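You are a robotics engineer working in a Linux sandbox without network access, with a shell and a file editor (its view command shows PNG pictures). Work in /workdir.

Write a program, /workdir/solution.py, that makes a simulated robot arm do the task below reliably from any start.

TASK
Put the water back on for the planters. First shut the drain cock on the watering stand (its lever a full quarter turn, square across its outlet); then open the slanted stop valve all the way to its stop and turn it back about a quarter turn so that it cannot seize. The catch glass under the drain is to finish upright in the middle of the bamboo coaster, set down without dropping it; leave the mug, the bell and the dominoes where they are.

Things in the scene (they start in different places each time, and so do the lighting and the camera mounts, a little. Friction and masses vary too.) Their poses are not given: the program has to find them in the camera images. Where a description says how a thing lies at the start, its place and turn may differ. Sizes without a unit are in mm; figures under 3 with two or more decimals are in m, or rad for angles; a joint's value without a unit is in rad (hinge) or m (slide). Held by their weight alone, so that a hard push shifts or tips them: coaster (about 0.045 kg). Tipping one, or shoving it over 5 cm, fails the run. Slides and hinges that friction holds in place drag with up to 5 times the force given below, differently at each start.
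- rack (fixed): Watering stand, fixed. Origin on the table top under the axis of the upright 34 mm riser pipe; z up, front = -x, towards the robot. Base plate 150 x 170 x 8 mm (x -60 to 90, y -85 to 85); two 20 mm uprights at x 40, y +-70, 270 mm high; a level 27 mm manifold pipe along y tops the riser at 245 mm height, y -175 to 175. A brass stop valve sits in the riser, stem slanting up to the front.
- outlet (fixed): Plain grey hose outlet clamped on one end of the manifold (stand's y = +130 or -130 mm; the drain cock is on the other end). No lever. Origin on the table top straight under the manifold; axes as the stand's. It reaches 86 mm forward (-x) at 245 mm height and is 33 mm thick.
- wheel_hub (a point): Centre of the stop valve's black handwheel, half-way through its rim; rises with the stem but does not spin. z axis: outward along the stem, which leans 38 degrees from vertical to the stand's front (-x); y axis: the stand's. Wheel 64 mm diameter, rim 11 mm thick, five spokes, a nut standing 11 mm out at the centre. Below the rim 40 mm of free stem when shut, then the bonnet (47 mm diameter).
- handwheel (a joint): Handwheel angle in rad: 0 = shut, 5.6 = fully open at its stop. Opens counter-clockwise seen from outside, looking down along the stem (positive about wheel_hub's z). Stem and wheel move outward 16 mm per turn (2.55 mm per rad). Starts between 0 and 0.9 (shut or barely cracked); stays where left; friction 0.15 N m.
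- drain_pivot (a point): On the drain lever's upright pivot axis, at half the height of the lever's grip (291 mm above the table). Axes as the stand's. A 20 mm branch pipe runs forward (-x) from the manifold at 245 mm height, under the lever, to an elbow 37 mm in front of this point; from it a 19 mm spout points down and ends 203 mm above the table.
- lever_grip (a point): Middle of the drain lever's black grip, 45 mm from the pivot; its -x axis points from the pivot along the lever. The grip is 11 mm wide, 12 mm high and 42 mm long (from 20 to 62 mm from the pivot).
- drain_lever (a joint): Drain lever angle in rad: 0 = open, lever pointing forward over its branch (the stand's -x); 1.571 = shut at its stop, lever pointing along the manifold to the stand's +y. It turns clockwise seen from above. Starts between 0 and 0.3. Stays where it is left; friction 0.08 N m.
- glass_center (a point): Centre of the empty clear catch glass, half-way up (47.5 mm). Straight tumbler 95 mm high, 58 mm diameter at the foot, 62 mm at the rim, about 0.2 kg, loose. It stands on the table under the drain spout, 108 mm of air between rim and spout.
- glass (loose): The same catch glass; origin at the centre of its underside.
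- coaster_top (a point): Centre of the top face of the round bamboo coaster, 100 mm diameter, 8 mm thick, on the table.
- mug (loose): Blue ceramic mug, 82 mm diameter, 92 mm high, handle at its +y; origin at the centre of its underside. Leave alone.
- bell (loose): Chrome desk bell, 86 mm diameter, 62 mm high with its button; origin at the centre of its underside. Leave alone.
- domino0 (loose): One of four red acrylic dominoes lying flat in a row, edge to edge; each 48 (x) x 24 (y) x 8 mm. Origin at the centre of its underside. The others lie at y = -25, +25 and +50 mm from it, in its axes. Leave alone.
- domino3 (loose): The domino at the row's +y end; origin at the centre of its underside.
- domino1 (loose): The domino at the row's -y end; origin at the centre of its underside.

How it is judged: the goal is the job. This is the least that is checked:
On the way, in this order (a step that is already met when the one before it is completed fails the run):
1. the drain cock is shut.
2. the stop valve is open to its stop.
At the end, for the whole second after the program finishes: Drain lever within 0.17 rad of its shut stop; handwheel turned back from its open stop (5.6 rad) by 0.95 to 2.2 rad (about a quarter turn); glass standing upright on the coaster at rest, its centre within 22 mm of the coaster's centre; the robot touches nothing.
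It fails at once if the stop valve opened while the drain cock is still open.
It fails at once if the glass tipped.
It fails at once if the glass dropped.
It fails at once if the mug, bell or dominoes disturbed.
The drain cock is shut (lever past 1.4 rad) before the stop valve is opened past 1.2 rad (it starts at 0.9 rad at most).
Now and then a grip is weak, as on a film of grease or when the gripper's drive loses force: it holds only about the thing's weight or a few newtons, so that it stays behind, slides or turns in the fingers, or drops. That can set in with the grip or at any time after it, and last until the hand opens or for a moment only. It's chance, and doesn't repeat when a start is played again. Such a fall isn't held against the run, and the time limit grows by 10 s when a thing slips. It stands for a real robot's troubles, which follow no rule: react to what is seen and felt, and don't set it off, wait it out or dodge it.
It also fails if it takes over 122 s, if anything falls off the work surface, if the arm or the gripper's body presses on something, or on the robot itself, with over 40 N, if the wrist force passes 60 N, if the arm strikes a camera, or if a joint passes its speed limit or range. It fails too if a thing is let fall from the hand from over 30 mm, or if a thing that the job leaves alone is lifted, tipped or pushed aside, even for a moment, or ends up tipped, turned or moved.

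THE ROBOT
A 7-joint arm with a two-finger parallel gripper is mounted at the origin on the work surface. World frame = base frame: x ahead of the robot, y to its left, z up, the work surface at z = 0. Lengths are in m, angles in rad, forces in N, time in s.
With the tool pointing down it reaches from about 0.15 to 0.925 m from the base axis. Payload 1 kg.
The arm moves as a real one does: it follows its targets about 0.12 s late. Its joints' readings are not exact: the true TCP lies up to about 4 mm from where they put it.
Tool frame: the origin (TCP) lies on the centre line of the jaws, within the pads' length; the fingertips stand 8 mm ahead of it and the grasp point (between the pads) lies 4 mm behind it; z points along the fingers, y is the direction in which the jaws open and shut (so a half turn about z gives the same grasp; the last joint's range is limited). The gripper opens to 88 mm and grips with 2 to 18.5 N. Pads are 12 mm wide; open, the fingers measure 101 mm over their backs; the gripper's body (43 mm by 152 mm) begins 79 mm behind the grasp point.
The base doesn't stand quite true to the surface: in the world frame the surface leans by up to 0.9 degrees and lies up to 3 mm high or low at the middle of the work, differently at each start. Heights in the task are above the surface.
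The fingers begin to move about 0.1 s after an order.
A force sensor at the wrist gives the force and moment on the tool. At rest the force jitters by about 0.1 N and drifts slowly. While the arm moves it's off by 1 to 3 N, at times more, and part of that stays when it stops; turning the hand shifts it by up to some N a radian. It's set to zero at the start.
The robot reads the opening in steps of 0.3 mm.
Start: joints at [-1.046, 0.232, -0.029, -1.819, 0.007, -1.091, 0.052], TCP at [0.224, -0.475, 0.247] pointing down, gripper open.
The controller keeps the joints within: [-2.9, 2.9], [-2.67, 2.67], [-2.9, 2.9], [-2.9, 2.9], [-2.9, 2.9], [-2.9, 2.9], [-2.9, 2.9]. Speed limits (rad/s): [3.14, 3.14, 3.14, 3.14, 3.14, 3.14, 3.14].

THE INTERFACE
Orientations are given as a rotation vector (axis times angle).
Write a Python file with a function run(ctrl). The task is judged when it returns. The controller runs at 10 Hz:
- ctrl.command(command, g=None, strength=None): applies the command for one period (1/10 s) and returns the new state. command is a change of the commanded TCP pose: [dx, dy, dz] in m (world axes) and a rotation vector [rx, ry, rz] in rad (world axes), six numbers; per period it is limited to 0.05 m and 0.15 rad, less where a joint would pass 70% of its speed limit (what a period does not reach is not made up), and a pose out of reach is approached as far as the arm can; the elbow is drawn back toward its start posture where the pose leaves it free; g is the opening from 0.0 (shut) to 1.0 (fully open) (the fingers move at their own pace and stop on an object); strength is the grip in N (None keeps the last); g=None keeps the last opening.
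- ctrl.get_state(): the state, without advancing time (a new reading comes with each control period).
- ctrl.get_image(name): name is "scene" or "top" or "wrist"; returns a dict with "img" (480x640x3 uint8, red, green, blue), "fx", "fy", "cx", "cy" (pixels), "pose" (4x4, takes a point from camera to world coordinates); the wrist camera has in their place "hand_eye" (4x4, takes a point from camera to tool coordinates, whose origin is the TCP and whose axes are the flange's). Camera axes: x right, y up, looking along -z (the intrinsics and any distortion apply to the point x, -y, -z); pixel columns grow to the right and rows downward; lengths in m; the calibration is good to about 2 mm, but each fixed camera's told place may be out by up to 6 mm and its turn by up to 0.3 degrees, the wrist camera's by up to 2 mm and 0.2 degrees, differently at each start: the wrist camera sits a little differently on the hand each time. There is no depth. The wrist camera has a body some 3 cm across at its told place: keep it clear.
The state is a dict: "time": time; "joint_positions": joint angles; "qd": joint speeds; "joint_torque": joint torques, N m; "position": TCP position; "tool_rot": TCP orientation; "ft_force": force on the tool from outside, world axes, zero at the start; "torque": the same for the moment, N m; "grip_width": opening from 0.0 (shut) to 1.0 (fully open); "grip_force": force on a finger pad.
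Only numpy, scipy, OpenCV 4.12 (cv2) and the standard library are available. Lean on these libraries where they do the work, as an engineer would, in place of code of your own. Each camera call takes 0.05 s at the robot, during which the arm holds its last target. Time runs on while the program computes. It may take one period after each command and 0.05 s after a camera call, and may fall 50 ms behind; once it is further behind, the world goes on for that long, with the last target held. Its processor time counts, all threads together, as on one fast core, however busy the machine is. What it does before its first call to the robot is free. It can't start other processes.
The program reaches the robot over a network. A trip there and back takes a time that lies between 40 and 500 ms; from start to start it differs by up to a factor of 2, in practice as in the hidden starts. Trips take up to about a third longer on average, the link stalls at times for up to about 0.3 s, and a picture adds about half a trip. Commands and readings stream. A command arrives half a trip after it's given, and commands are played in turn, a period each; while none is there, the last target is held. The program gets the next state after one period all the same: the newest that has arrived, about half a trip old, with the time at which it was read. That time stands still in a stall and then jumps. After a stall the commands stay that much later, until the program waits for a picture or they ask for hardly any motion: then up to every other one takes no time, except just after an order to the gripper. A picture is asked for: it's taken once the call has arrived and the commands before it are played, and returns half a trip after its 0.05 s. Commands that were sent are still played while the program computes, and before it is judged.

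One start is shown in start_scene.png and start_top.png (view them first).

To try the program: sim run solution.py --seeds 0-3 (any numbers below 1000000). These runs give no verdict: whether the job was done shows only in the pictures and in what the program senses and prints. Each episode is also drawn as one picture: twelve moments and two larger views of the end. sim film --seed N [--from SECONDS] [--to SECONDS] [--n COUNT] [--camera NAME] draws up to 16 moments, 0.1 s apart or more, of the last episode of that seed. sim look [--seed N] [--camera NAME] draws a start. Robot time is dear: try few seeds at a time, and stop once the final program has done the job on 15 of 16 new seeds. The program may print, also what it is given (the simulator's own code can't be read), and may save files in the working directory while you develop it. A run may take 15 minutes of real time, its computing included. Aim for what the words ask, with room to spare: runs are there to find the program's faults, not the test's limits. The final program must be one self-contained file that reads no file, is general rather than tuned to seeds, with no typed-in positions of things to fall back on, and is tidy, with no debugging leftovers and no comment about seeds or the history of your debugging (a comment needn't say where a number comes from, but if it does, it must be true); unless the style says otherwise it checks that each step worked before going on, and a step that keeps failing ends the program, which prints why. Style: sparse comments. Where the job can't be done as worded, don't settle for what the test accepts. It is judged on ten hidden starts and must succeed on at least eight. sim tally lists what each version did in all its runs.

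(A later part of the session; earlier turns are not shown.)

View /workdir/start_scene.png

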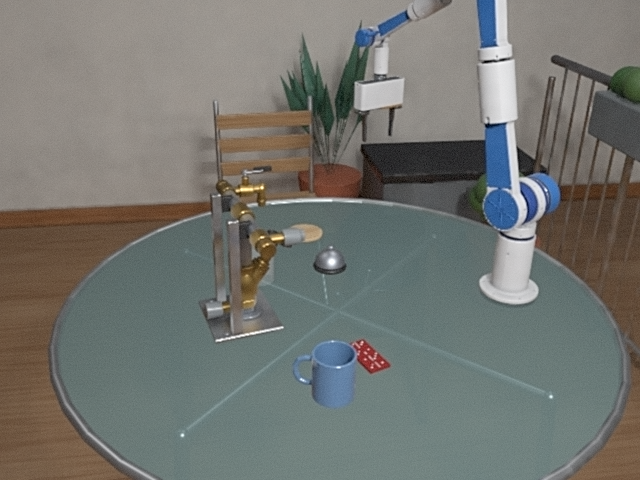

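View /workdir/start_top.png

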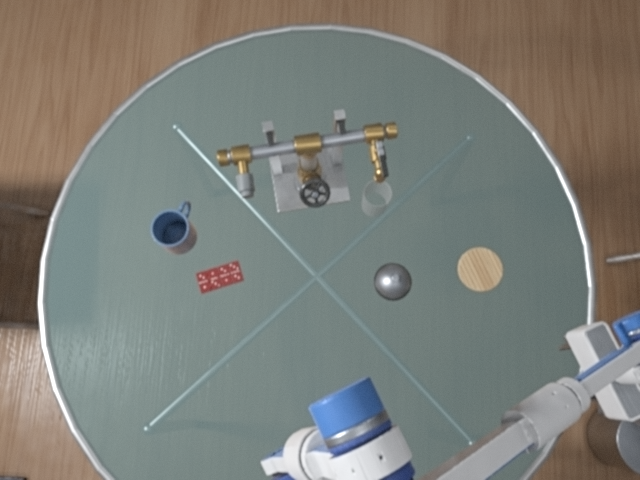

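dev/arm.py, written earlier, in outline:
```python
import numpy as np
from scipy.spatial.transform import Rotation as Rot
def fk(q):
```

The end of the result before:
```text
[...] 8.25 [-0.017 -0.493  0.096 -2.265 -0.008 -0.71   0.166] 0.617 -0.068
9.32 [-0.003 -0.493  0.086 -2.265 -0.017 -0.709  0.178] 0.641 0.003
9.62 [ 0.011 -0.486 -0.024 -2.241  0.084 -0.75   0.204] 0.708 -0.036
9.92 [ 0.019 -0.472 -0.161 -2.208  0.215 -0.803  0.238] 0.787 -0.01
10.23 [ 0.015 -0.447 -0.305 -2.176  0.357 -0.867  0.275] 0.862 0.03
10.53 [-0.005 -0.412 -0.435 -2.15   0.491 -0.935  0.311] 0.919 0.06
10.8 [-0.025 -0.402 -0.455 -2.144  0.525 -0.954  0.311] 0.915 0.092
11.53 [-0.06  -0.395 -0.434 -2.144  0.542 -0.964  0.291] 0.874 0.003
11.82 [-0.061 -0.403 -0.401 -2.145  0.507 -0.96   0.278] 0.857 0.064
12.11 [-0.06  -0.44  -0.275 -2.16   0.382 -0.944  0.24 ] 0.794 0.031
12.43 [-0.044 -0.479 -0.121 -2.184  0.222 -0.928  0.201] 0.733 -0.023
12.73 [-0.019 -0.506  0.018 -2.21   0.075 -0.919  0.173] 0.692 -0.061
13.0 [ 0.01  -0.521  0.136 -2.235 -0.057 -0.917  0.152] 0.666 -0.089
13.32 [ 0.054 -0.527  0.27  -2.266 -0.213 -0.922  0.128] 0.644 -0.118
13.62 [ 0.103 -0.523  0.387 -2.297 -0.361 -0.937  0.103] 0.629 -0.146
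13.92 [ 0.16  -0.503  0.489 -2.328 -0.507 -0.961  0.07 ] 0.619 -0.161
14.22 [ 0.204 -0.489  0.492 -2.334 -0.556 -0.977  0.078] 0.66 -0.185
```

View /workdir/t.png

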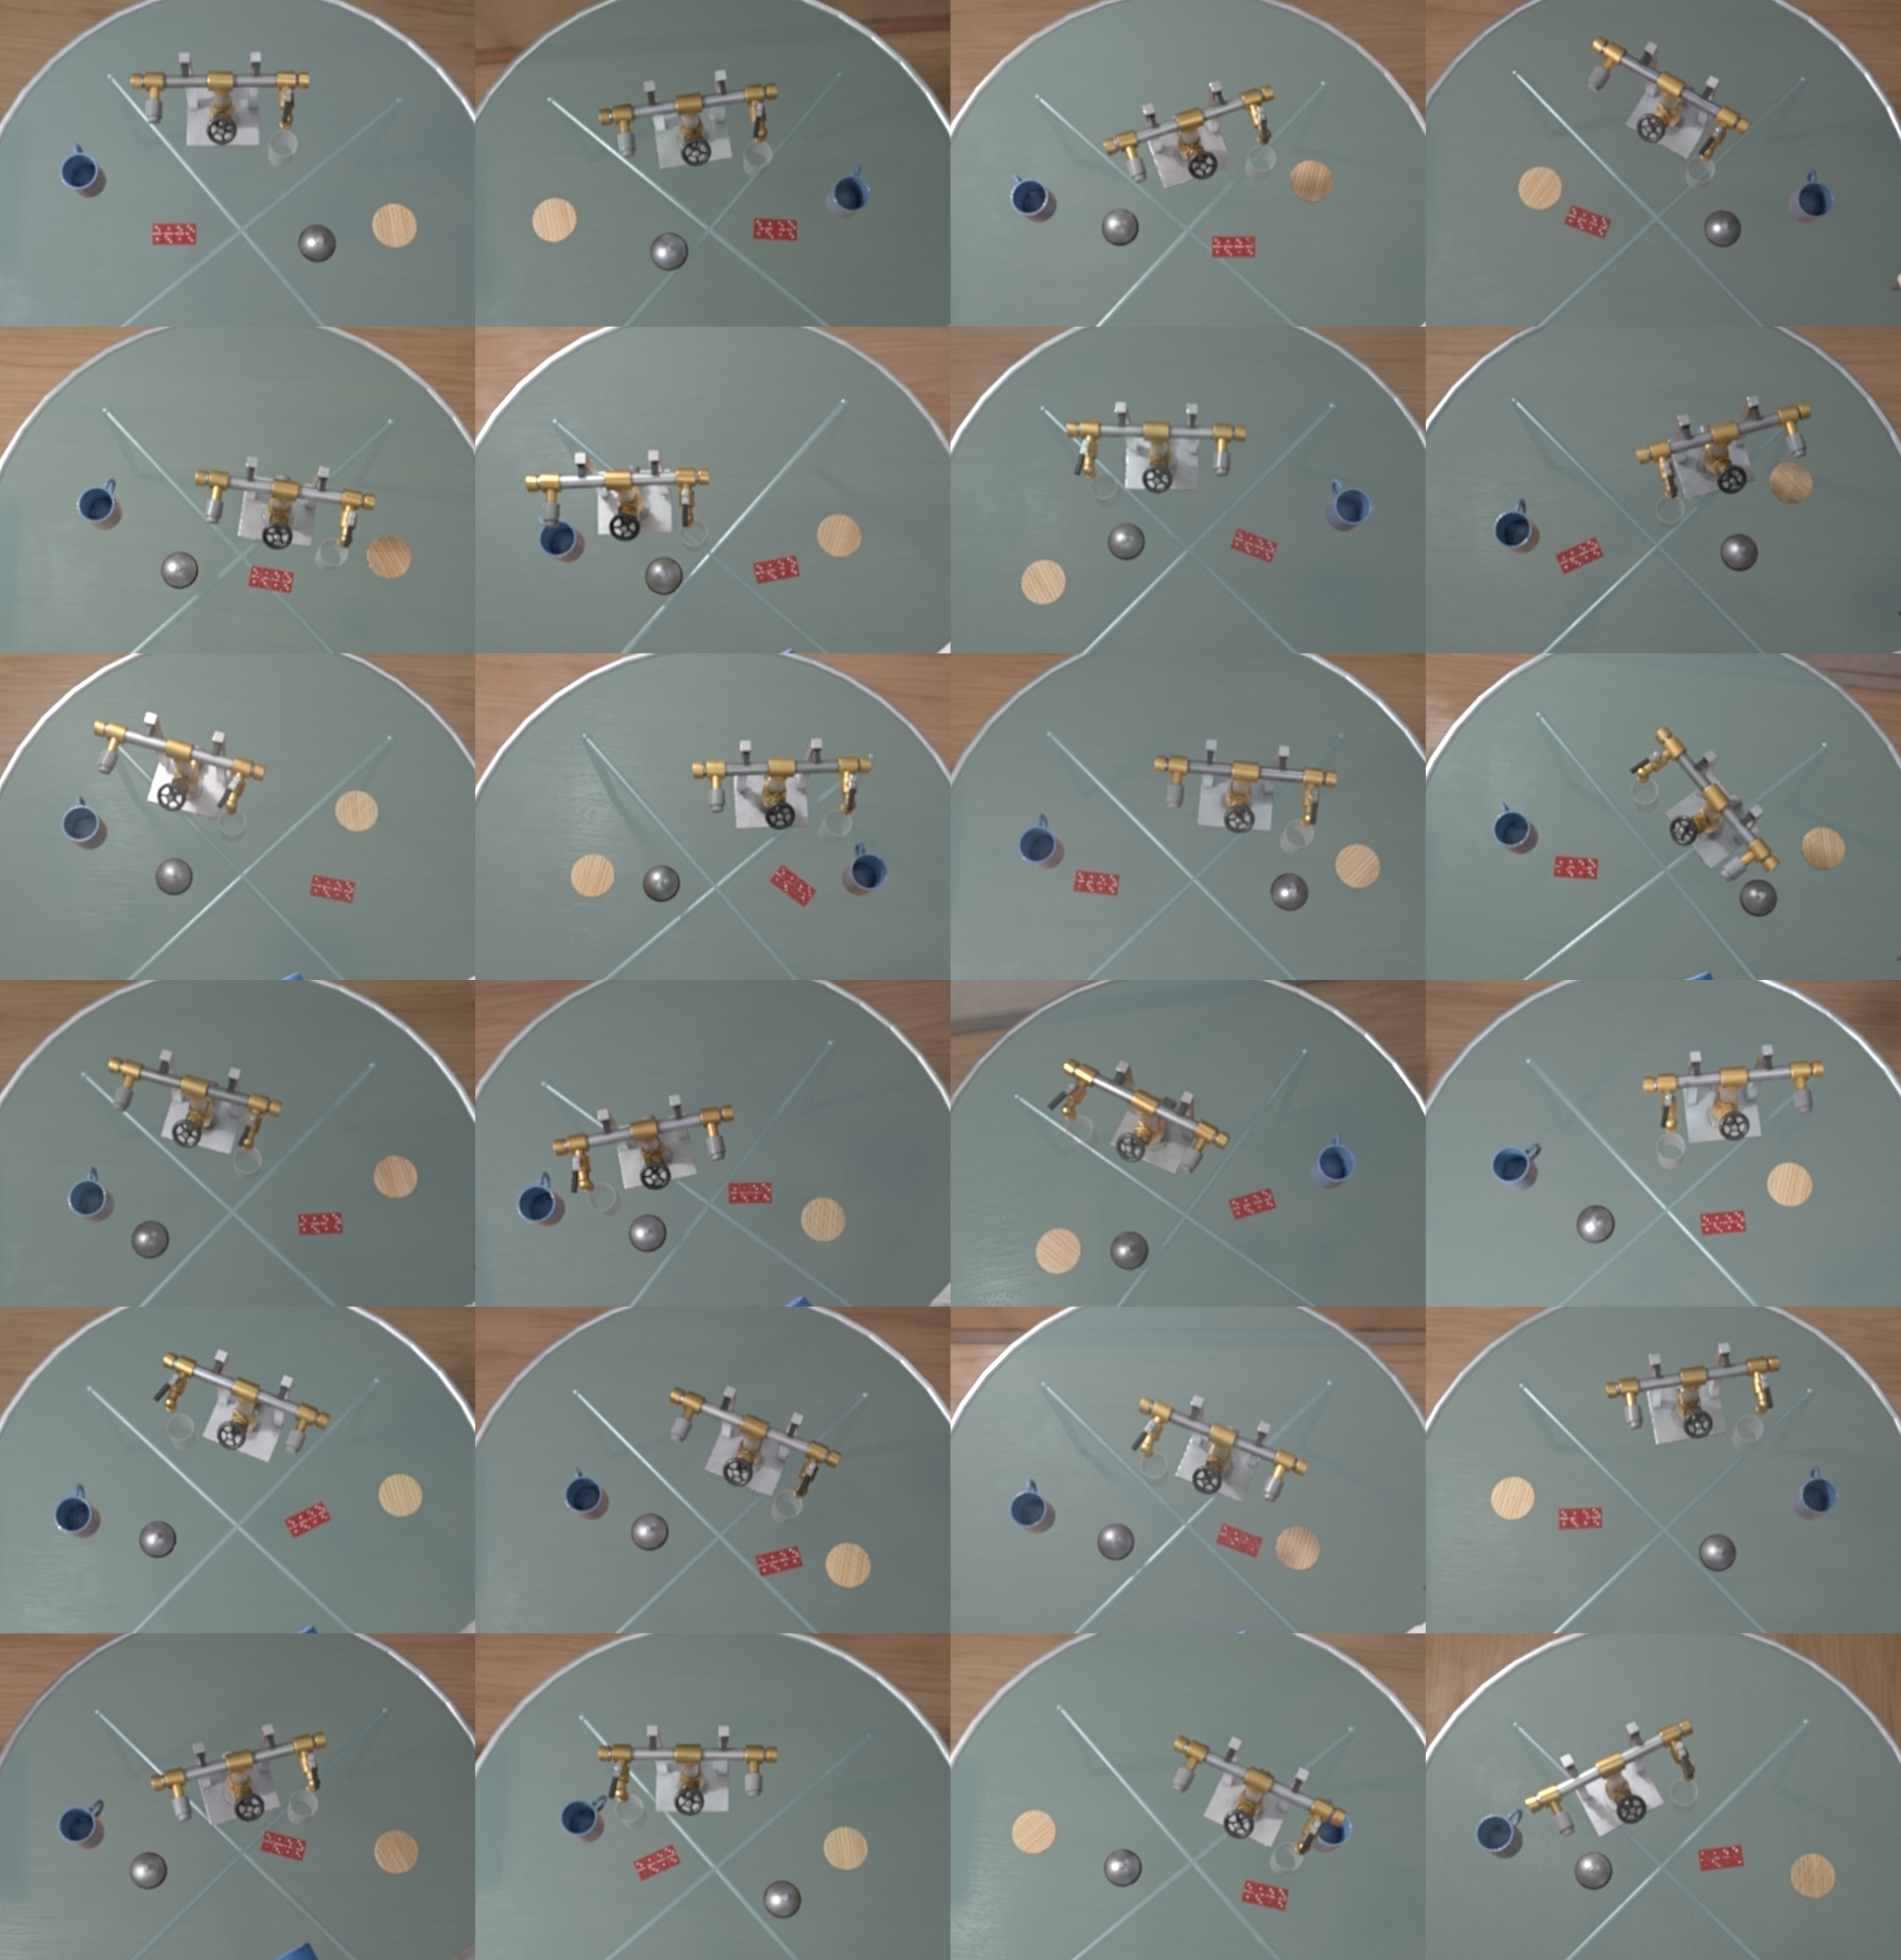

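```bash
cd /workdir; cat > dev/ns.py <<'E'
from arm import *
import pickle
np.set_printoptions(precision=3,suppress=True,linewidth=150)
log,ims=pickle.load(open('data/probe1.pkl','rb'))
from scipy.optimize import least_squares
def sim(w):
    q=Q0.copy();E=[]
    for j,(st,p,r) in enumerate(log):
        R=Rot.from_rotvec(r).as_matrix()
        for i in range(3):
            pp,RR,J,_=fk(q);e=np.r_[p-pp,Rot.from_matrix(R@RR.T).as_rotvec()]
            Ji=np.linalg.pinv(J);q=q+Ji@e+(np.eye(7)-Ji@J)@(w*(Q0-q))/3
        if j+3<len(log): E.append(q-log[j+3][0]['joint_positions'] if log[j+3][0]['time']-st['time']<.45 else np.zeros(7))
    return np.array(E)
for m in ([0,0,1,0,0,0,0],[0,1,1,1,0,0,0],[1,1,1,1,0,0,0],[0,0,1,0,1,0,0],[0,1,1,1,1,1,0]):
    m=np.array(m);r=least_squares(lambda k:sim(k*m).ravel(),[.1]);print(m,r.x,np.sqrt(np.mean(r.fun**2)))
r=least_squares(lambda k:sim(k).ravel(),np.ones(7)*.02);print(r.x,np.sqrt(np.mean(r.fun**2)))
E
cd /workdir; PYTHONPATH=dev python3 dev/ns.py
```

```text
[0 0 1 0 0 0 0] [0.134] 0.03745444358568349
[0 1 1 1 0 0 0] [0.094] 0.03066217847453511
[1 1 1 1 0 0 0] [-0.025] 0.09275591355678414
[0 0 1 0 1 0 0] [0.098] 0.020333284795515397
[0 1 1 1 1 1 0] [0.084] 0.012439504246091077
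[-0.012  0.025  0.078  0.182 -0.028 -0.676  0.163] 0.011497849577130119
```

```bash
cd /workdir; cat > dev/ov.py <<'E'
import numpy as np,pickle,cv2
from scipy.spatial.transform import Rotation as Rot
log,ims=pickle.load(open('data/probe1.pkl','rb'))
def cam(i):
    n,im,st=ims[i]
    if n=='wrist':
        T=np.eye(4);T[:3,:3]=Rot.from_rotvec(st['tool_rot']).as_matrix();T[:3,3]=st['position'];T=T@im['hand_eye']
    else:T=im['pose']
    return im,T
def proj(i,P):
    im,T=cam(i);c=(P-T[:3,3])@T[:3,:3];return np.stack([im['cx']+im['fx']*c[...,0]/-c[...,2],im['cy']-im['fy']*c[...,1]/-c[...,2]],-1)
o=np.array([.5906,-.0141,0]);yaw=np.arctan2(-.0798,.1085)
Rs=Rot.from_rotvec([0,0,yaw]).as_matrix()
out=[]
for i in (4,5,7,8,0):
    X,Y=np.meshgrid(np.arange(-200,201,.5)/1e3,np.arange(-130,70,.5)/1e3)
    P=np.stack([Y[::-1],-X,0*X+.248],-1)@Rs.T+o
    uv=proj(i,P).astype('f4');w=cv2.remap(cam(i)[0]['img'][...,::-1].copy(),uv[...,0],uv[...,1],cv2.INTER_CUBIC)
    for k in range(0,801,40): w[::4,k]=(0,0,255)
    for k in range(20,400,40): w[k,::4]=(0,0,255)
    out.append(w)
im=cam(0)[0]['img'];hsv=cv2.cvtColor(im,cv2.COLOR_RGB2HSV)
f=im.astype(float);b=(f[...,1]-f[...,2])/(f.sum(2)/3+10)
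out.append(cv2.resize(cv2.cvtColor(np.clip(b*300,0,255).astype('u1'),cv2.COLOR_GRAY2BGR)[60:380],(802,400)))
cv2.imwrite('t.png',np.vstack([np.hstack(out[i:i+2]) for i in (0,2,4)]))
for n,(u,v) in dict(coaster=(150,268),tee=(321,166),cap=(252,122),floor=(50,50),table=(200,200),bell=(233,305),mug=(482,240),dom=(394,262),wheel=(299,222)).items():print(n,im[v,u],hsv[v,u])
E
python3 dev/ov.py
```

View /workdir/t.png

```text
coaster [217 180 149] [ 14  80 217]
tee [197 166 106] [ 20 118 197]
cap [211 186 129] [ 21  99 211]
floor [147 116  94] [ 12  92 147]
table [128 142 139] [ 84  25 142]
bell [219 219 222] [120   3 222]
mug [40 57 76] [106 121  76]
dom [154  76  75] [  0 131 154]
wheel [104 105 105] [ 90   2 105]
```

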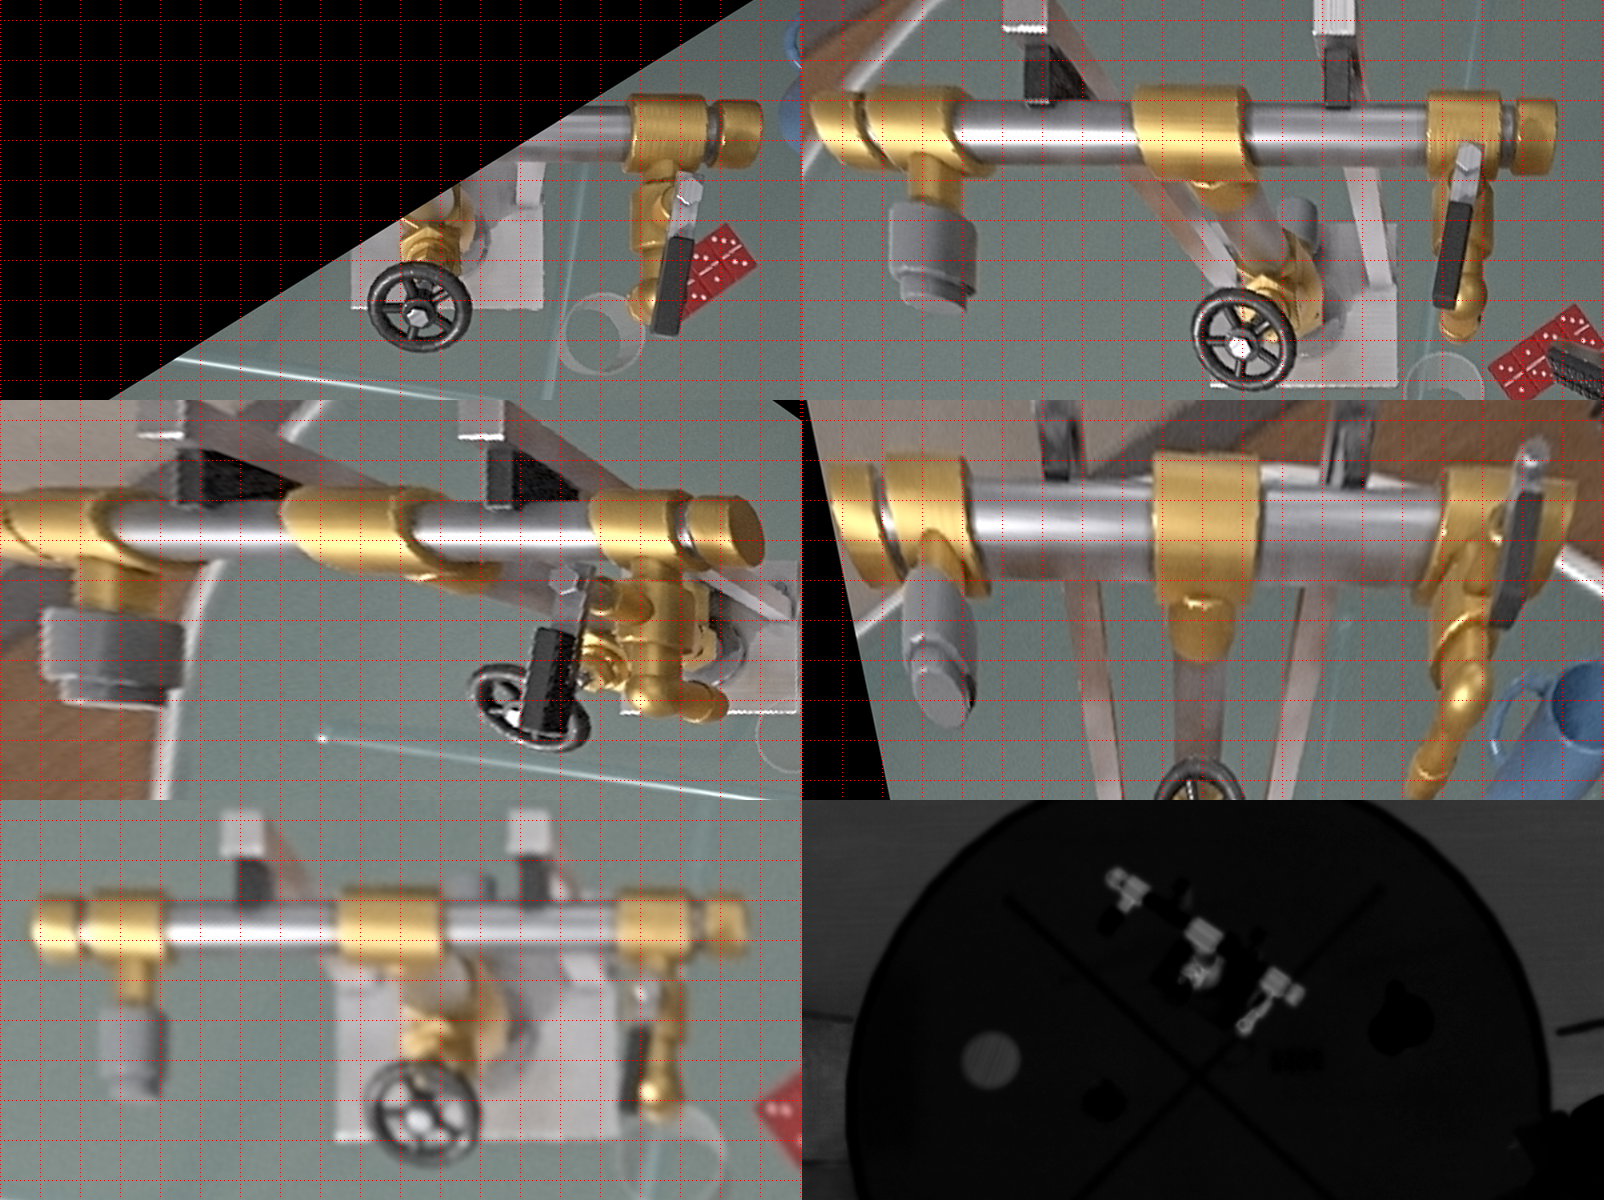

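```bash
cd /workdir; cat > dev/simarm.py <<'E'
from arm import *
np.set_printoptions(precision=2,suppress=True,linewidth=170)
W=np.array([0,1,1,1,1,1,0])*.084
def stepm(q,p,R,lam=.03):
    q0=q.copy()
    for i in range(4):
        pp,RR,J,_=fk(q);e=np.r_[p-pp,Rot.from_matrix(R@RR.T).as_rotvec()]
        Ji=J.T@np.linalg.inv(J@J.T+lam**2*np.eye(6));q=q+Ji@e
        if i==0:q=q+(np.eye(7)-np.linalg.pinv(J)@J)@(W*(Q0-q))
        q=np.clip(q,-LIM,LIM)
    return q
def ori(h,t,r=0):
    return (Rot.from_euler('ZY',[h,-t])*Rot.from_rotvec([np.pi,0,0])*Rot.from_rotvec([0,0,r])).as_matrix()
def go(q,a,b,n):
    a=np.array(a);b=np.array(b);m=0;sv=9;qm=0;e=0
    for i in range(1,n+6):
        x=a+(b-a)*min(1,i/n);q2=stepm(q,x[:3],ori(*x[3:]));m=max(m,np.abs(q2-q).max());q=q2;p,R,J,_=fk(q);sv=min(sv,np.linalg.svd(J)[1][-1]);qm=max(qm,np.abs(q).max());e=max(e,np.linalg.norm(p-x[:3]))
    return q,np.array([m,sv,qm,e*1e3])
rng=np.random.default_rng(0)
for k in range(14):
    o=np.array([rng.uniform(.52,.7),rng.uniform(-.17,.17),0]);yaw=rng.uniform(-.7,.5);side=rng.choice([-1,1]);Rs=Rot.from_rotvec([0,0,yaw]).as_matrix();S=lambda *v:o+Rs@v
    print('stand',o,round(yaw,2),side)
    hub=S(-.076,0,.178);pre=S(-.076-.05,0,.178+.063);t=np.radians(38)
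    g=S(-.08,side*.13,.06);h=np.arctan2(g[1],g[0]);tg=.9
    pg=g-.09*np.array([np.cos(h),np.sin(h),-.4])
    wp=[('s',[.224,-.475,.247,-1.13,0,0],1),('look',[*S(-.1,side*.13,.36),yaw,0.3,0],30),('pre',[*pre,yaw,t,0],15),('hub',[*hub,yaw,t,1.5],15),('t1',[*hub,yaw,t,-1.5],30),('b',[*hub,yaw,t,1.5],22),('t2',[*hub,yaw,t,-1.5],30),('back',[*hub,yaw,t,0],15),('pre',[*pre,yaw,t,0],10),('pg',[*pg,h,tg,0],20),('g',[*g,h,tg,0],10),('in',[.33,0,.08,.7,tg,0],25)]
    q=Q0.copy()
    for a,b in zip(wp,wp[1:]):
        q,m=go(q,a[1],b[1],b[2])
        if b[0] in('hub','t1','t2','pg','in'):print('  ',b[0],q,m)
E
PYTHONPATH=dev python3 dev/simarm.py
```

```text
stand [ 0.63 -0.08  0.  ] -0.65 -1
   hub [ 0.87  0.49 -0.79 -2.1  -0.58 -0.28  2.89] [0.23 0.12 2.9  1.71]
   t1 [ 0.49  0.31 -0.34 -2.17 -1.09 -0.42  0.29] [0.1  0.11 2.82 0.  ]
   t2 [ 0.57  0.34 -0.43 -2.15 -1.03 -0.39  0.25] [0.09 0.11 2.57 0.  ]
   pg [ 0.42  0.51 -0.59 -2.68 -0.06  0.86  0.35] [0.2  0.04 2.68 0.39]
   in [-1.06  0.36  0.44 -2.84 -1.28  0.76 -0.08] [0.06 0.08 2.84 0.  ]
stand [0.67 0.14 0.  ] 0.03 -1
   hub [ 0.81  0.36 -0.52 -2.13 -0.53 -0.08  2.36] [0.12 0.06 2.48 0.01]
   t1 [ 0.75  0.34 -0.47 -2.15 -0.8  -0.07 -0.38] [0.09 0.06 2.29 0.  ]
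   t2 [ 0.8   0.36 -0.51 -2.13 -0.56 -0.08 -0.6 ] [0.08 0.09 2.14 0.  ]
   pg [ 0.41  0.43 -0.32 -2.53 -0.    0.7   0.17] [0.06 0.1  2.53 0.  ]
   in [-1.02  0.36  0.39 -2.84 -1.3   0.78 -0.08] [0.08 0.08 2.84 0.  ]
stand [0.65 0.01 0.  ] 0.42 -1
   hub [-0.2   0.23  0.04 -2.1   0.99 -0.41  0.06] [0.09 0.11 2.13 0.  ]
   t1 [-0.45  0.21  0.33 -2.14  0.89 -0.35 -2.84] [0.1  0.11 2.84 0.  ]
   t2 [-0.43  0.21  0.31 -2.14  0.89 -0.36 -2.85] [0.1  0.11 2.85 0.  ]
   pg [ 0.26  0.55 -0.66 -2.34  2.66 -0.65 -2.55] [0.17 0.06 2.71 0.02]
   in [-0.4   0.45 -0.38 -2.59  1.62 -1.05 -2.9 ] [0.05 0.12 2.9  0.41]
stand [0.52 0.12 0.  ] -0.66 1
   hub [ 1.61  0.68 -1.1  -2.09 -0.09 -0.52  2.9 ] [0.29 0.21 2.9  1.73]
   t1 [ 1.05  0.29 -0.35 -2.2  -0.88 -0.75  0.57] [0.1  0.2  2.86 0.  ]
   t2 [ 1.05  0.29 -0.35 -2.2  -0.88 -0.75  0.57] [0.1  0.2  2.86 0.  ]
   pg [-0.37  0.44  0.88 -2.66 -2.85 -0.76  2.66] [ 0.21  0.07  2.9  18.66]
   in [-1.92  1.09  1.82 -2.9  -1.94 -0.36  0.87] [ 0.1   0.09  2.9  20.76]
stand [ 0.65 -0.11  0.  ] 0.34 -1
   hub [-0.44  0.27  0.05 -2.05  0.97 -0.5  -0.03] [0.09 0.14 2.07 0.  ]
   t1 [-0.74  0.24  0.4  -2.1   0.85 -0.43 -2.9 ] [0.1  0.14 2.9  0.08]
   t2 [-0.73  0.24  0.4  -2.1   0.85 -0.43 -2.9 ] [0.1  0.14 2.9  0.1 ]
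   pg [ 0.06  0.57 -0.64 -2.28  2.65 -0.62 -2.52] [0.16 0.07 2.71 0.01]
   in [-0.43  0.44 -0.34 -2.6   1.62 -1.03 -2.9 ] [0.05 0.12 2.9  0.42]
stand [ 0.57 -0.03  0.  ] -0.67 1
   hub [ 1.21  0.53 -0.99 -2.17 -0.41 -0.32  2.9 ] [0.29 0.14 2.9  2.78]
   t1 [ 0.72  0.26 -0.41 -2.25 -1.07 -0.52  0.43] [0.1  0.13 2.84 0.  ]
   t2 [ 0.72  0.26 -0.41 -2.25 -1.07 -0.52  0.43] [0.1  0.13 2.84 0.  ]
   pg [-0.63  0.44  0.89 -2.66 -2.84 -0.76  2.65] [ 0.2   0.06  2.9  13.23]
   in [-1.92  1.11  1.84 -2.9  -1.9  -0.37  0.85] [ 0.09  0.09  2.9  22.22]
stand [0.54 0.06 0.  ] 0.08 -1
   hub [-0.82 -0.17  1.1  -2.55  0.18 -0.02  1.57] [0.09 0.04 2.55 0.07]
   t1 [-0.83 -0.17  1.1  -2.59 -0.39  0.03 -0.87] [0.09 0.03 2.61 0.01]
   t2 [-0.83 -0.17  1.1  -2.59 -0.34  0.02 -0.92] [0.09 0.03 2.6  0.01]
   pg [-0.2   0.26  0.25 -2.82  0.27  0.85 -0.1 ] [0.08 0.05 2.84 0.01]
   in [-1.09  0.36  0.49 -2.85 -1.26  0.75 -0.09] [0.06 0.08 2.85 0.  ]
stand [0.59 0.17 0.  ] 0.48 1
   hub [ 0.23  0.15 -0.04 -2.22  0.95 -0.22  0.34] [0.08 0.06 2.25 0.  ]
   t1 [-0.1   0.1   0.33 -2.28  0.8  -0.18 -2.51] [0.1  0.05 2.51 0.01]
   t2 [-0.09  0.1   0.32 -2.27  0.81 -0.18 -2.52] [0.1  0.05 2.52 0.01]
   pg [ 0.78  0.39 -0.49 -2.64  2.79 -0.79 -2.86] [0.23 0.03 2.9  0.35]
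   in [-0.29  0.49 -0.49 -2.58  1.63 -1.11 -2.9 ] [0.06 0.11 2.9  0.39]
stand [0.64 0.05 0.  ] 0.13 1
   hub [ 0.24  0.2  -0.12 -2.2   0.32 -0.08  1.19] [0.1  0.05 2.26 0.01]
   t1 [ 0.03  0.17  0.09 -2.28 -0.46 -0.03 -1.05] [0.08 0.04 2.29 0.01]
   t2 [ 0.05  0.17  0.08 -2.28 -0.38 -0.03 -1.13] [0.08 0.04 2.29 0.01]
   pg [ 0.5   0.36 -0.09 -2.59  0.1   0.7   0.02] [0.05 0.02 2.59 0.26]
   in [-0.96  0.36  0.32 -2.83 -1.32  0.8  -0.07] [0.09 0.08 2.83 0.  ]
stand [0.54 0.08 0.  ] -0.07 -1
   hub [-1.06 -0.35  1.48 -2.57 -0.07 -0.03  2.15] [0.11 0.05 2.58 0.02]
   t1 [-1.07 -0.34  1.46 -2.6  -0.58  0.01 -0.36] [0.09 0.05 2.61 0.  ]
   t2 [-1.06 -0.34  1.47 -2.6  -0.43 -0.   -0.49] [0.08 0.06 2.6  0.  ]
   pg [-0.45  0.23  0.69 -2.9   0.45  0.91 -0.2 ] [ 0.12  0.04  2.9  26.68]
   in [-1.11  0.36  0.52 -2.85 -1.25  0.74 -0.09] [0.06 0.08 2.85 0.  ]
stand [ 0.58 -0.    0.  ] 0.37 -1
   hub [-0.2   0.12 -0.03 -2.25  1.08 -0.41 -0.04] [0.09 0.09 2.26 0.  ]
   t1 [-0.42  0.09  0.21 -2.28  1.04 -0.38 -2.9 ] [0.1  0.09 2.9  0.68]
   t2 [-0.42  0.09  0.21 -2.28  1.04 -0.38 -2.9 ] [0.1  0.09 2.9  0.68]
   pg [ 0.11  0.45 -0.57 -2.52  2.75 -0.73 -2.74] [0.16 0.06 2.81 0.02]
   in [-0.41  0.45 -0.36 -2.59  1.62 -1.04 -2.9 ] [0.04 0.12 2.9  0.41]
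stand [0.58 0.02 0.  ] -0.31 1
   hub [ 1.14  0.37 -0.91 -2.28 -0.87 -0.13  2.9 ] [0.28 0.06 2.9  3.57]
   t1 [ 0.79  0.22 -0.53 -2.32 -1.3  -0.26  0.34] [0.1  0.06 2.88 0.01]
   t2 [ 0.95  0.27 -0.7  -2.31 -1.22 -0.21  0.28] [0.09 0.06 2.73 0.01]
   pg [ 0.83  0.47 -0.46 -2.55 -0.06  0.74  0.27] [0.06 0.1  2.55 0.  ]
   in [-0.93  0.36  0.28 -2.82 -1.32  0.81 -0.07] [0.09 0.08 2.82 0.  ]
stand [ 0.63 -0.06  0.  ] -0.23 -1
   hub [ 0.61  0.3  -0.64 -2.26 -1.08  0.01  2.86] [0.17 0.02 2.9  5.51]
   t1 [ 0.63  0.3  -0.63 -2.25 -0.76 -0.02 -0.44] [0.11 0.04 2.76 0.  ]
   t2 [ 0.64  0.3  -0.64 -2.23 -0.49 -0.03 -0.69] [0.08 0.08 2.24 0.  ]
   pg [ 0.15  0.41 -0.35 -2.63  0.02  0.77  0.18] [0.07 0.07 2.63 0.  ]
   in [-1.08  0.36  0.48 -2.85 -1.27  0.75 -0.09] [0.06 0.08 2.85 0.  ]
stand [0.56 0.04 0.  ] -0.6 1
   hub [ 1.37  0.56 -1.02 -2.17 -0.33 -0.35  2.9 ] [0.3  0.16 2.9  2.72]
   t1 [ 0.87  0.26 -0.4  -2.25 -1.03 -0.57  0.46] [0.1  0.15 2.84 0.  ]
   t2 [ 0.87  0.26 -0.4  -2.25 -1.03 -0.57  0.46] [0.1  0.15 2.84 0.  ]
   pg [-0.52  0.44  0.89 -2.66 -2.84 -0.76  2.65] [ 0.2   0.07  2.9  14.74]
   in [-1.92  1.1   1.83 -2.9  -1.92 -0.37  0.86] [ 0.09  0.09  2.9  21.61]
```

```bash
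cd /workdir; mkdir -p src; cat > src/a_base.py <<'E'
"""Shut the drain cock, open the stop valve and back it off, then put the catch glass on the coaster."""
import cv2
import numpy as np
from scipy import ndimage, sparse
from scipy.optimize import least_squares
from scipy.sparse.csgraph import dijkstra
from scipy.spatial.transform import Rotation as Rot

cv2.setNumThreads(1)

X, Y, Z = np.eye(3)
DT = 0.1
OPENING = 0.088
GRASP_BEHIND_TCP = 0.004
FULL_GRIP = 18.5

# The stand, in its own frame.
MANIFOLD_Z = 0.245
BRANCH_Y = 0.130
PIVOT_X = -0.040
SPOUT_X = PIVOT_X - 0.037
LEVER_Z = 0.291
LEVER_SHUT = np.pi / 2
STEM_LEAN = np.radians(38)
STEM = np.array([-np.sin(STEM_LEAN), 0, np.cos(STEM_LEAN)])
HUB = np.array([-0.076, 0, 0.178])
STEM_PITCH = 0.00255
WHEEL_STOP = 5.6
SPOKE_STEP = 2 * np.pi / 5

GLASS_HEIGHT = 0.095
COASTER_HEIGHT = 0.008


class Failure(Exception):
    pass


def wrap(angle, period=2 * np.pi):
    return (angle + period / 2) % period - period / 2


def turn(axis, angle):
    return Rot.from_rotvec(axis * angle)


def hand(heading, tilt=0.0, roll=0.0):
    """Tool pointing down with its camera toward `heading`, tilted that way, then rolled about the fingers."""
    return Rot.from_euler("ZY", [heading, -tilt]) * turn(X, np.pi) * turn(Z, roll)


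def circle(radius, z=0.0, n=48):
    a = np.arange(n) * 2 * np.pi / n
    return np.c_[radius * np.cos(a), radius * np.sin(a), np.full(n, z)]


class Stand:
    def __init__(self, pose, side=1):
        self.pose = np.array(pose, float)
        self.origin, self.yaw, self.side = self.pose[:3], self.pose[3], side
        self.rot = turn(Z, self.yaw)

    def at(self, points):
        return self.origin + self.rot.apply(points)


# ---------------------------------------------------------------- pictures

class View:
    def __init__(self, shot, state):
        self.rgb = shot["img"].astype(np.float32)
        self.focal = np.array([shot["fx"], -shot["fy"]])
        self.centre = np.array([shot["cx"], shot["cy"]])
        self.position = np.array(state["position"])
        self.rot = Rot.from_rotvec(state["tool_rot"])
        if "pose" in shot:
            self.pose = np.array(shot["pose"])
        else:
            tool = np.eye(4)
            tool[:3, :3], tool[:3, 3] = self.rot.as_matrix(), self.position
            self.pose = tool @ shot["hand_eye"]

    def project(self, points):
        c = (points - self.pose[:3, 3]) @ self.pose[:3, :3]
        return self.centre + self.focal * c[..., :2] / np.maximum(-c[..., 2:], 1e-3)

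    def channel(self, name):
        r, g, b = cv2.split(self.rgb)
        grey = (r + g + b) / 3 + 15
        if name == "dark":
            return -np.log(grey)
        if name == "yellow":
            return (np.minimum(r, g) - b) / grey
        return (r - b) / grey


def sample(image, uv):
    flat = uv.reshape(-1, uv.shape[-2], 2).astype(np.float32)
    out = cv2.remap(image, flat, None, cv2.INTER_LINEAR, borderMode=cv2.BORDER_REPLICATE)
    return out.reshape(uv.shape[:-1] + image.shape[2:])


class Outline:
    """Evenly spaced points on the silhouettes of convex point clouds, with outward normals."""

    def __init__(self, view, clouds, count=48):
        self.view = view
        first, second, share, normals, base = [], [], [], [], 0
        for cloud in clouds:
            uv = view.project(cloud)
            a = cv2.convexHull(uv.astype(np.float32), returnPoints=False)[:, 0]
            b = np.roll(a, -1)
            edge = uv[b] - uv[a]
            length = np.linalg.norm(edge, axis=1) + 1e-9
            ends = np.cumsum(length)
            s = (np.arange(count) + 0.5) / count * ends[-1]
            k = np.searchsorted(ends, s)
            first.append(base + a[k])
            second.append(base + b[k])
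            share.append(1 - (ends[k] - s) / length[k])
            normals.append(np.c_[edge[k, 1], -edge[k, 0]] / length[k, None])
            base += len(cloud)
        self.first, self.second, self.share, self.normals = map(np.concatenate, (first, second, share, normals))

    def pixels(self, clouds):
        uv = self.view.project(np.concatenate(clouds))
        return uv[self.first] + self.share[:, None] * (uv[self.second] - uv[self.first])

    def response(self, image, uv, ridge):
        """How much the image falls outward at uv or, for a ridge, how much it dips there."""
        if ridge:
            d, mid = 2.0 * self.normals, sample(image, uv)
            out = np.minimum(sample(image, uv - d), sample(image, uv + d)) - mid
        else:
            out = sample(image, uv - self.normals) - sample(image, uv + self.normals)
        return out * self.visible(uv)

    def visible(self, uv):
        return np.all((uv > 3) & (uv < np.array(self.view.rgb.shape[1::-1]) - 4), axis=-1)

    def best_shift(self, image, uv, reach, contrast, ridge):
        steps = np.linspace(-reach, reach, 2 * min(int(reach), 25) + 1)
        shifts = np.stack(np.meshgrid(steps, steps), -1).reshape(-1, 2)
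        score = np.tanh(self.response(image, uv + shifts[:, None], ridge) / (3 * contrast)).sum(1)
        return shifts[np.argmax(score)]

    def edges(self, image, uv, reach, contrast, ridge):
        steps = np.arange(-reach, reach + 0.01, 0.25)
        response = self.response(image, uv + steps[:, None, None] * self.normals, ridge)
        best = np.argmax(response * (1 - 0.3 * (steps[:, None] / reach) ** 2), axis=0)
        strength = response[best, np.arange(len(uv))]
        return uv + steps[best, None] * self.normals, np.clip(strength / contrast - 0.5, 0, 1)


def fit_shape(views, shape, start, spread, channel, contrast, reach, ridge=False):
    """Fit the parameters of `shape` to edges in the views; also returns the share of its outline that was seen."""
    start = np.array(start, float)
    x = start
    images = [cv2.GaussianBlur(v.channel(channel), (0, 0), 0.8) for v in views]
    for stage, search in enumerate((4, 3, 2)):
        clouds, found = shape(x), []
        for view, image in zip(views, images):
            outline = Outline(view, clouds)
            uv = outline.pixels(clouds)
            if stage == 0:
                uv = uv + outline.best_shift(image, uv, reach, contrast, ridge)
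            found.append((outline, *outline.edges(image, uv, search, contrast, ridge)))
        weight = np.concatenate([w for _, _, w in found])

        def misses(params):
            clouds = shape(params)
            return np.concatenate([((o.pixels(clouds) - uv) * o.normals).sum(1) for o, uv, _ in found])

        x = least_squares(lambda v: np.r_[weight * misses(v), (v - start) / spread], x,
                          x_scale=spread, loss="soft_l1" if stage == 0 else "cauchy", f_scale=0.7,
                          max_nfev=15, ftol=1e-3).x
    seen = sum(o.visible(uv).sum() for o, uv, _ in found)
    return x, float(np.sum(weight * (np.abs(misses(x)) < 1.2)) / max(seen, 24))


# Brass sleeves on the manifold: from y, to y, radius.
SLEEVES = [(-0.026, 0.026, 0.019), (0.112, 0.148, 0.018), (-0.148, -0.112, 0.018),
           (0.157, 0.177, 0.0165), (-0.177, -0.157, 0.0165)]
SLEEVE_CLOUDS = [np.r_[circle(r, a, 24), circle(r, b, 24)][:, [0, 2, 1]] + MANIFOLD_Z * Z for a, b, r in SLEEVES]
RIM_CLOUD = np.concatenate([circle(0.0265 + 0.0055 * np.cos(a), 0.0055 * np.sin(a)) for a in np.linspace(-1.2, 1.2, 7)])
GRIP_CLOUD = np.array([[x, y, z] for x in (-0.062, -0.020) for y in (-0.0055, 0.0055) for z in (-0.006, 0.006)])


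def fit_stand(views, stand, spread, reach):
    def shape(pose):
        placed = Stand(pose)
        return [placed.at(cloud) for cloud in SLEEVE_CLOUDS]

    pose, seen = fit_shape(views, shape, stand.pose, np.array(spread), "yellow", 0.06, reach)
    if seen < 0.3:
        raise Failure("the stand's fittings cannot be made out")
    return Stand(pose, stand.side)


def ground_grid(x_range, y_range, z, cell):
    x, y = np.meshgrid(np.arange(*x_range, cell), np.arange(*y_range, cell), indexing="ij")
    return np.stack([x, y, np.full_like(x, z)], -1)


def find_stand(top):
    cell = 0.004
    grid = ground_grid((0.2, 1.05), (-0.55, 0.55), MANIFOLD_Z, cell)
    yellow = top.channel("yellow")
    plan = np.clip(sample(yellow, top.project(grid)), 0, 0.45)
    offsets = ground_grid((-0.2, 0.201), (-0.2, 0.201), 0, cell)
    best = (-np.inf,)
    for yaw in np.arange(-1.3, 1.31, 0.05):
        x, y, _ = np.moveaxis(offsets @ turn(Z, yaw).as_matrix(), -1, 0)
        brass = np.any([(y > a) & (y < b) & (np.abs(x) < r) for a, b, r in SLEEVES], axis=0)
        plain = (x > -0.018) & (x < 0.04) & (np.abs(y) < 0.2) & ~brass
        kernel = (brass / brass.sum() - plain / plain.sum()).astype(np.float32)
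        score = cv2.filter2D(plan, -1, kernel)
        k = np.unravel_index(np.argmax(score), score.shape)
        best = max(best, (score[k], *grid[k][:2], 0.0, yaw))
    stand = fit_stand([top], Stand(best[1:]), [0.01, 0.01, 1e-5, 0.05], 3)
    # The drain's elbow is brass where the hose outlet is grey.
    patch = ground_grid((-0.084, -0.05), (-0.008, 0.009), MANIFOLD_Z, 0.002).reshape(-1, 3)
    left, right = (sample(yellow, top.project(stand.at(patch + s * BRANCH_Y * Y))).mean() for s in (1, -1))
    return Stand(stand.pose, 1 if left > right else -1)


def find_lever(view, stand, angles):
    """The lever's angle and the place of its pivot."""
    pivot = stand.at([PIVOT_X, stand.side * BRANCH_Y, LEVER_Z])

    def shape(x):
        return [x[:3] + turn(Z, stand.yaw - x[3]).apply(GRIP_CLOUD)]

    dark = view.channel("dark")
    core = ground_grid((-0.058, -0.023), (-0.003, 0.004), 0.006, 0.002).reshape(-1, 3)
    darkness = [sample(dark, view.project(pivot + turn(Z, stand.yaw - a).apply(core))).mean() for a in angles]
    x, seen = fit_shape([view], shape, [*pivot, angles[np.argmax(darkness)]],
                        np.array([0.001, 0.001, 0.0005, 0.1]), "dark", 0.1, 5)
    if seen < 0.4:
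        raise Failure("the drain lever cannot be made out")
    return x[3], x[:3]


def wheel_frame(stand):
    return stand.rot * turn(Y, -STEM_LEAN)


def find_hub(views, stand, guess, reach):
    rim = wheel_frame(stand).apply(RIM_CLOUD)
    return fit_shape(views, lambda x: [x + rim], guess, np.full(3, 0.01), "dark", 0.1, reach)


def spoke_angle(view, stand, hub):
    """The wheel's angle, known only up to the step between its spokes."""
    rings = np.stack([circle(r, 0.001, 180) for r in np.linspace(0.012, 0.019, 8)])
    points = hub + rings @ wheel_frame(stand).as_matrix().T
    profile = sample(view.channel("dark"), view.project(points)).mean(0)
    return np.angle(np.sum(profile * np.exp(5j * np.arange(180) * 2 * np.pi / 180))) / 5


# ---------------------------------------------------------------- motion

class Arm:
    def __init__(self, ctrl):
        self.ctrl = ctrl
        self.state = ctrl.get_state()
        self.p, self.rot = self.measured()
        self.lag = 5

    def measured(self):
        return np.array(self.state["position"]), Rot.from_rotvec(self.state["tool_rot"])

    @property
    def force(self):
        return np.array(self.state["ft_force"])

    @property
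    def width(self):
        return self.state["grip_width"] * OPENING

    def step(self, p, rot, **grip):
        self.state = self.ctrl.command(np.r_[p - self.p, (rot * self.rot.inv()).as_rotvec()], **grip)
        self.p, self.rot = np.array(p), rot

    def wait(self, periods, **grip):
        for _ in range(periods):
            self.step(self.p, self.rot, **grip)

    def follow(self, poses, speed=0.25, spin=1.1, stop=None, **grip):
        """Run through the poses with eased ends; False if `stop` cut the move short."""
        poses = [(self.p, self.rot), *poses]
        points = np.array([p for p, _ in poses])
        turns = [(b * a.inv()).as_rotvec() for (_, a), (_, b) in zip(poses, poses[1:])]
        spans = np.maximum(np.linalg.norm(np.diff(points, axis=0), axis=1) / speed, np.linalg.norm(turns, axis=1) / spin)
        knots = np.r_[0, np.cumsum(spans + 1e-6)]
        ramp = np.ones(3 if knots[-1] > 0.3 else 2)
        progress = np.cumsum(np.convolve(np.ones(int(np.ceil(knots[-1] / DT))), ramp))
        for s in np.interp(progress / progress[-1] * knots[-1], knots, np.arange(len(knots))):
            k = min(int(s), len(turns) - 1)
            self.step(points[k] + (s - k) * (points[k + 1] - points[k]), turn(turns[k], s - k) * poses[k][1], **grip)
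            if stop and stop():
                return False
        return True

    def settle(self):
        """Wait until the readings have caught up and show the arm at rest."""
        since = self.state["time"]
        for _ in range(25):
            self.wait(1)
            if self.state["time"] - since > (self.lag - 0.5) * DT and np.abs(self.state["qd"]).max() < 0.03:
                return

    def move(self, poses, **options):
        """A move in free air that makes up for any motion the controller dropped."""
        self.follow(poses, **options)
        goal, goal_rot = poses[-1]
        for _ in range(4):
            self.settle()
            p, rot = self.measured()
            if np.linalg.norm(p - goal) < 0.0015 and (rot * goal_rot.inv()).magnitude() < 0.012:
                return
            self.p, self.rot = p, rot
            self.follow([(goal, goal_rot)], speed=0.1, spin=0.6)
        raise Failure("the arm cannot reach a pose")

    def grip(self, width, strength=FULL_GRIP):
        """Order the fingers and wait until they have stopped."""
        self.wait(self.lag, g=width / OPENING, strength=strength)
        for _ in range(30):
            before, then = self.width, self.state["time"]
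            self.wait(1)
            if self.state["time"] > then and abs(self.width - before) < 0.0005:
                return

    def mean(self, key, periods=3):
        readings = [self.state[key]]
        for _ in range(periods - 1):
            self.wait(1)
            readings.append(self.state[key])
        return np.mean(readings, axis=0)

    def look(self, name="wrist"):
        shot = self.ctrl.get_image(name)
        self.state = self.ctrl.get_state()
        return View(shot, self.state)


E
cat > dev/logwrap.py <<'E'


_run = run
def run(ctrl):
    import pickle, traceback
    class L:
        log=[];ims=[]
        def command(s,c,**k):
            st=ctrl.command(c,**k);s.log.append((np.array(c),k,st));return st
        def get_state(s): return ctrl.get_state()
        def get_image(s,n):
            im=ctrl.get_image(n);s.ims.append((n,im,ctrl.get_state(),len(s.log)));return im
    l=L()
    try: _run(l)
    except Exception: print(traceback.format_exc())
    finally:
        name='data/r%04d.pkl'%(int(abs(l.ims[0][1]['fx'])*1000)%10000)
        pickle.dump((l.log,l.ims),open(name,'wb'));print(name)
E
cat > dev/t1.py <<'E'
import sys,pickle,time;sys.path.insert(0,'src')
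from a_base import *
np.set_printoptions(precision=4,suppress=True,linewidth=150)
log,ims=pickle.load(open('data/probe1.pkl','rb'))
V=[View(i[1],i[2]) for i in ims]
t=time.time();s=find_stand(V[0]);print(s.pose,s.side,time.time()-t)
for i in (4,5,7,8):
    t=time.time();s2=fit_stand([V[i]],s,[.01,.01,.005,.02],20);print(i,s2.pose,time.time()-t)
    try:
        a,p=find_lever(V[i],s2,np.arange(0,1.6,.05));print('  lever',a,s2.rot.inv().apply(p-s2.origin))
    except Failure as e:print(e)
    h,seen=find_hub([V[i]],s2,s2.at(HUB),10);print('  hub',h,seen,s2.rot.inv().apply(h-s2.origin),spoke_angle(V[i],s2,h))
s2=fit_stand([V[i] for i in (4,5,7,8)],s,[.01,.01,.005,.02],20);print(s2.pose)
h,seen=find_hub([V[i] for i in (4,5,8)],s2,s2.at(HUB),10);print('  hub',h,seen,s2.rot.inv().apply(h-s2.origin))
E
python3 dev/t1.py
```

```text
[ 0.5983 -0.0157  0.     -0.6292] -1 1.6941280364990234
4 [ 0.5992 -0.0288 -0.0164 -0.6684] 0.27723050117492676
  lever 0.12756353574635737 [-0.0484 -0.1308  0.291 ]
  hub [0.54   0.0313 0.1311] 0.7083333333333334 [-0.0838  0.0105  0.1475] 0.3003648225901448
5 [ 0.593  -0.0155  0.003  -0.6403] 0.1586306095123291
  lever 0.16734894228754688 [-0.0358 -0.1318  0.277 ]
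  hub [0.5279 0.0336 0.1816] 0.9914722442626953 [-0.0815  0.0005  0.1786] 0.30883330748909327
7 [ 0.5954 -0.014   0.0038 -0.6373] 0.1308600902557373
  lever 0.17521668339866384 [-0.0402 -0.1215  0.279 ]
  hub [0.546  0.0481 0.1589] 0.6597860256830851 [-0.0767  0.0205  0.1551] 0.2365128367893507
8 [ 0.5964 -0.019   0.0007 -0.6437] 0.11328482627868652
  lever 0.19940716814299406 [-0.0455 -0.1341  0.2908]
  hub [0.5291 0.0313 0.1783] 0.9208280245463053 [-0.0841 -0.0002  0.1776] 0.2402560596932998
[ 0.5932 -0.0155  0.0039 -0.6387]
  hub [0.5283 0.0326 0.1801] 0.9305854373508029 [-0.0807 -0.0001  0.1762]
```

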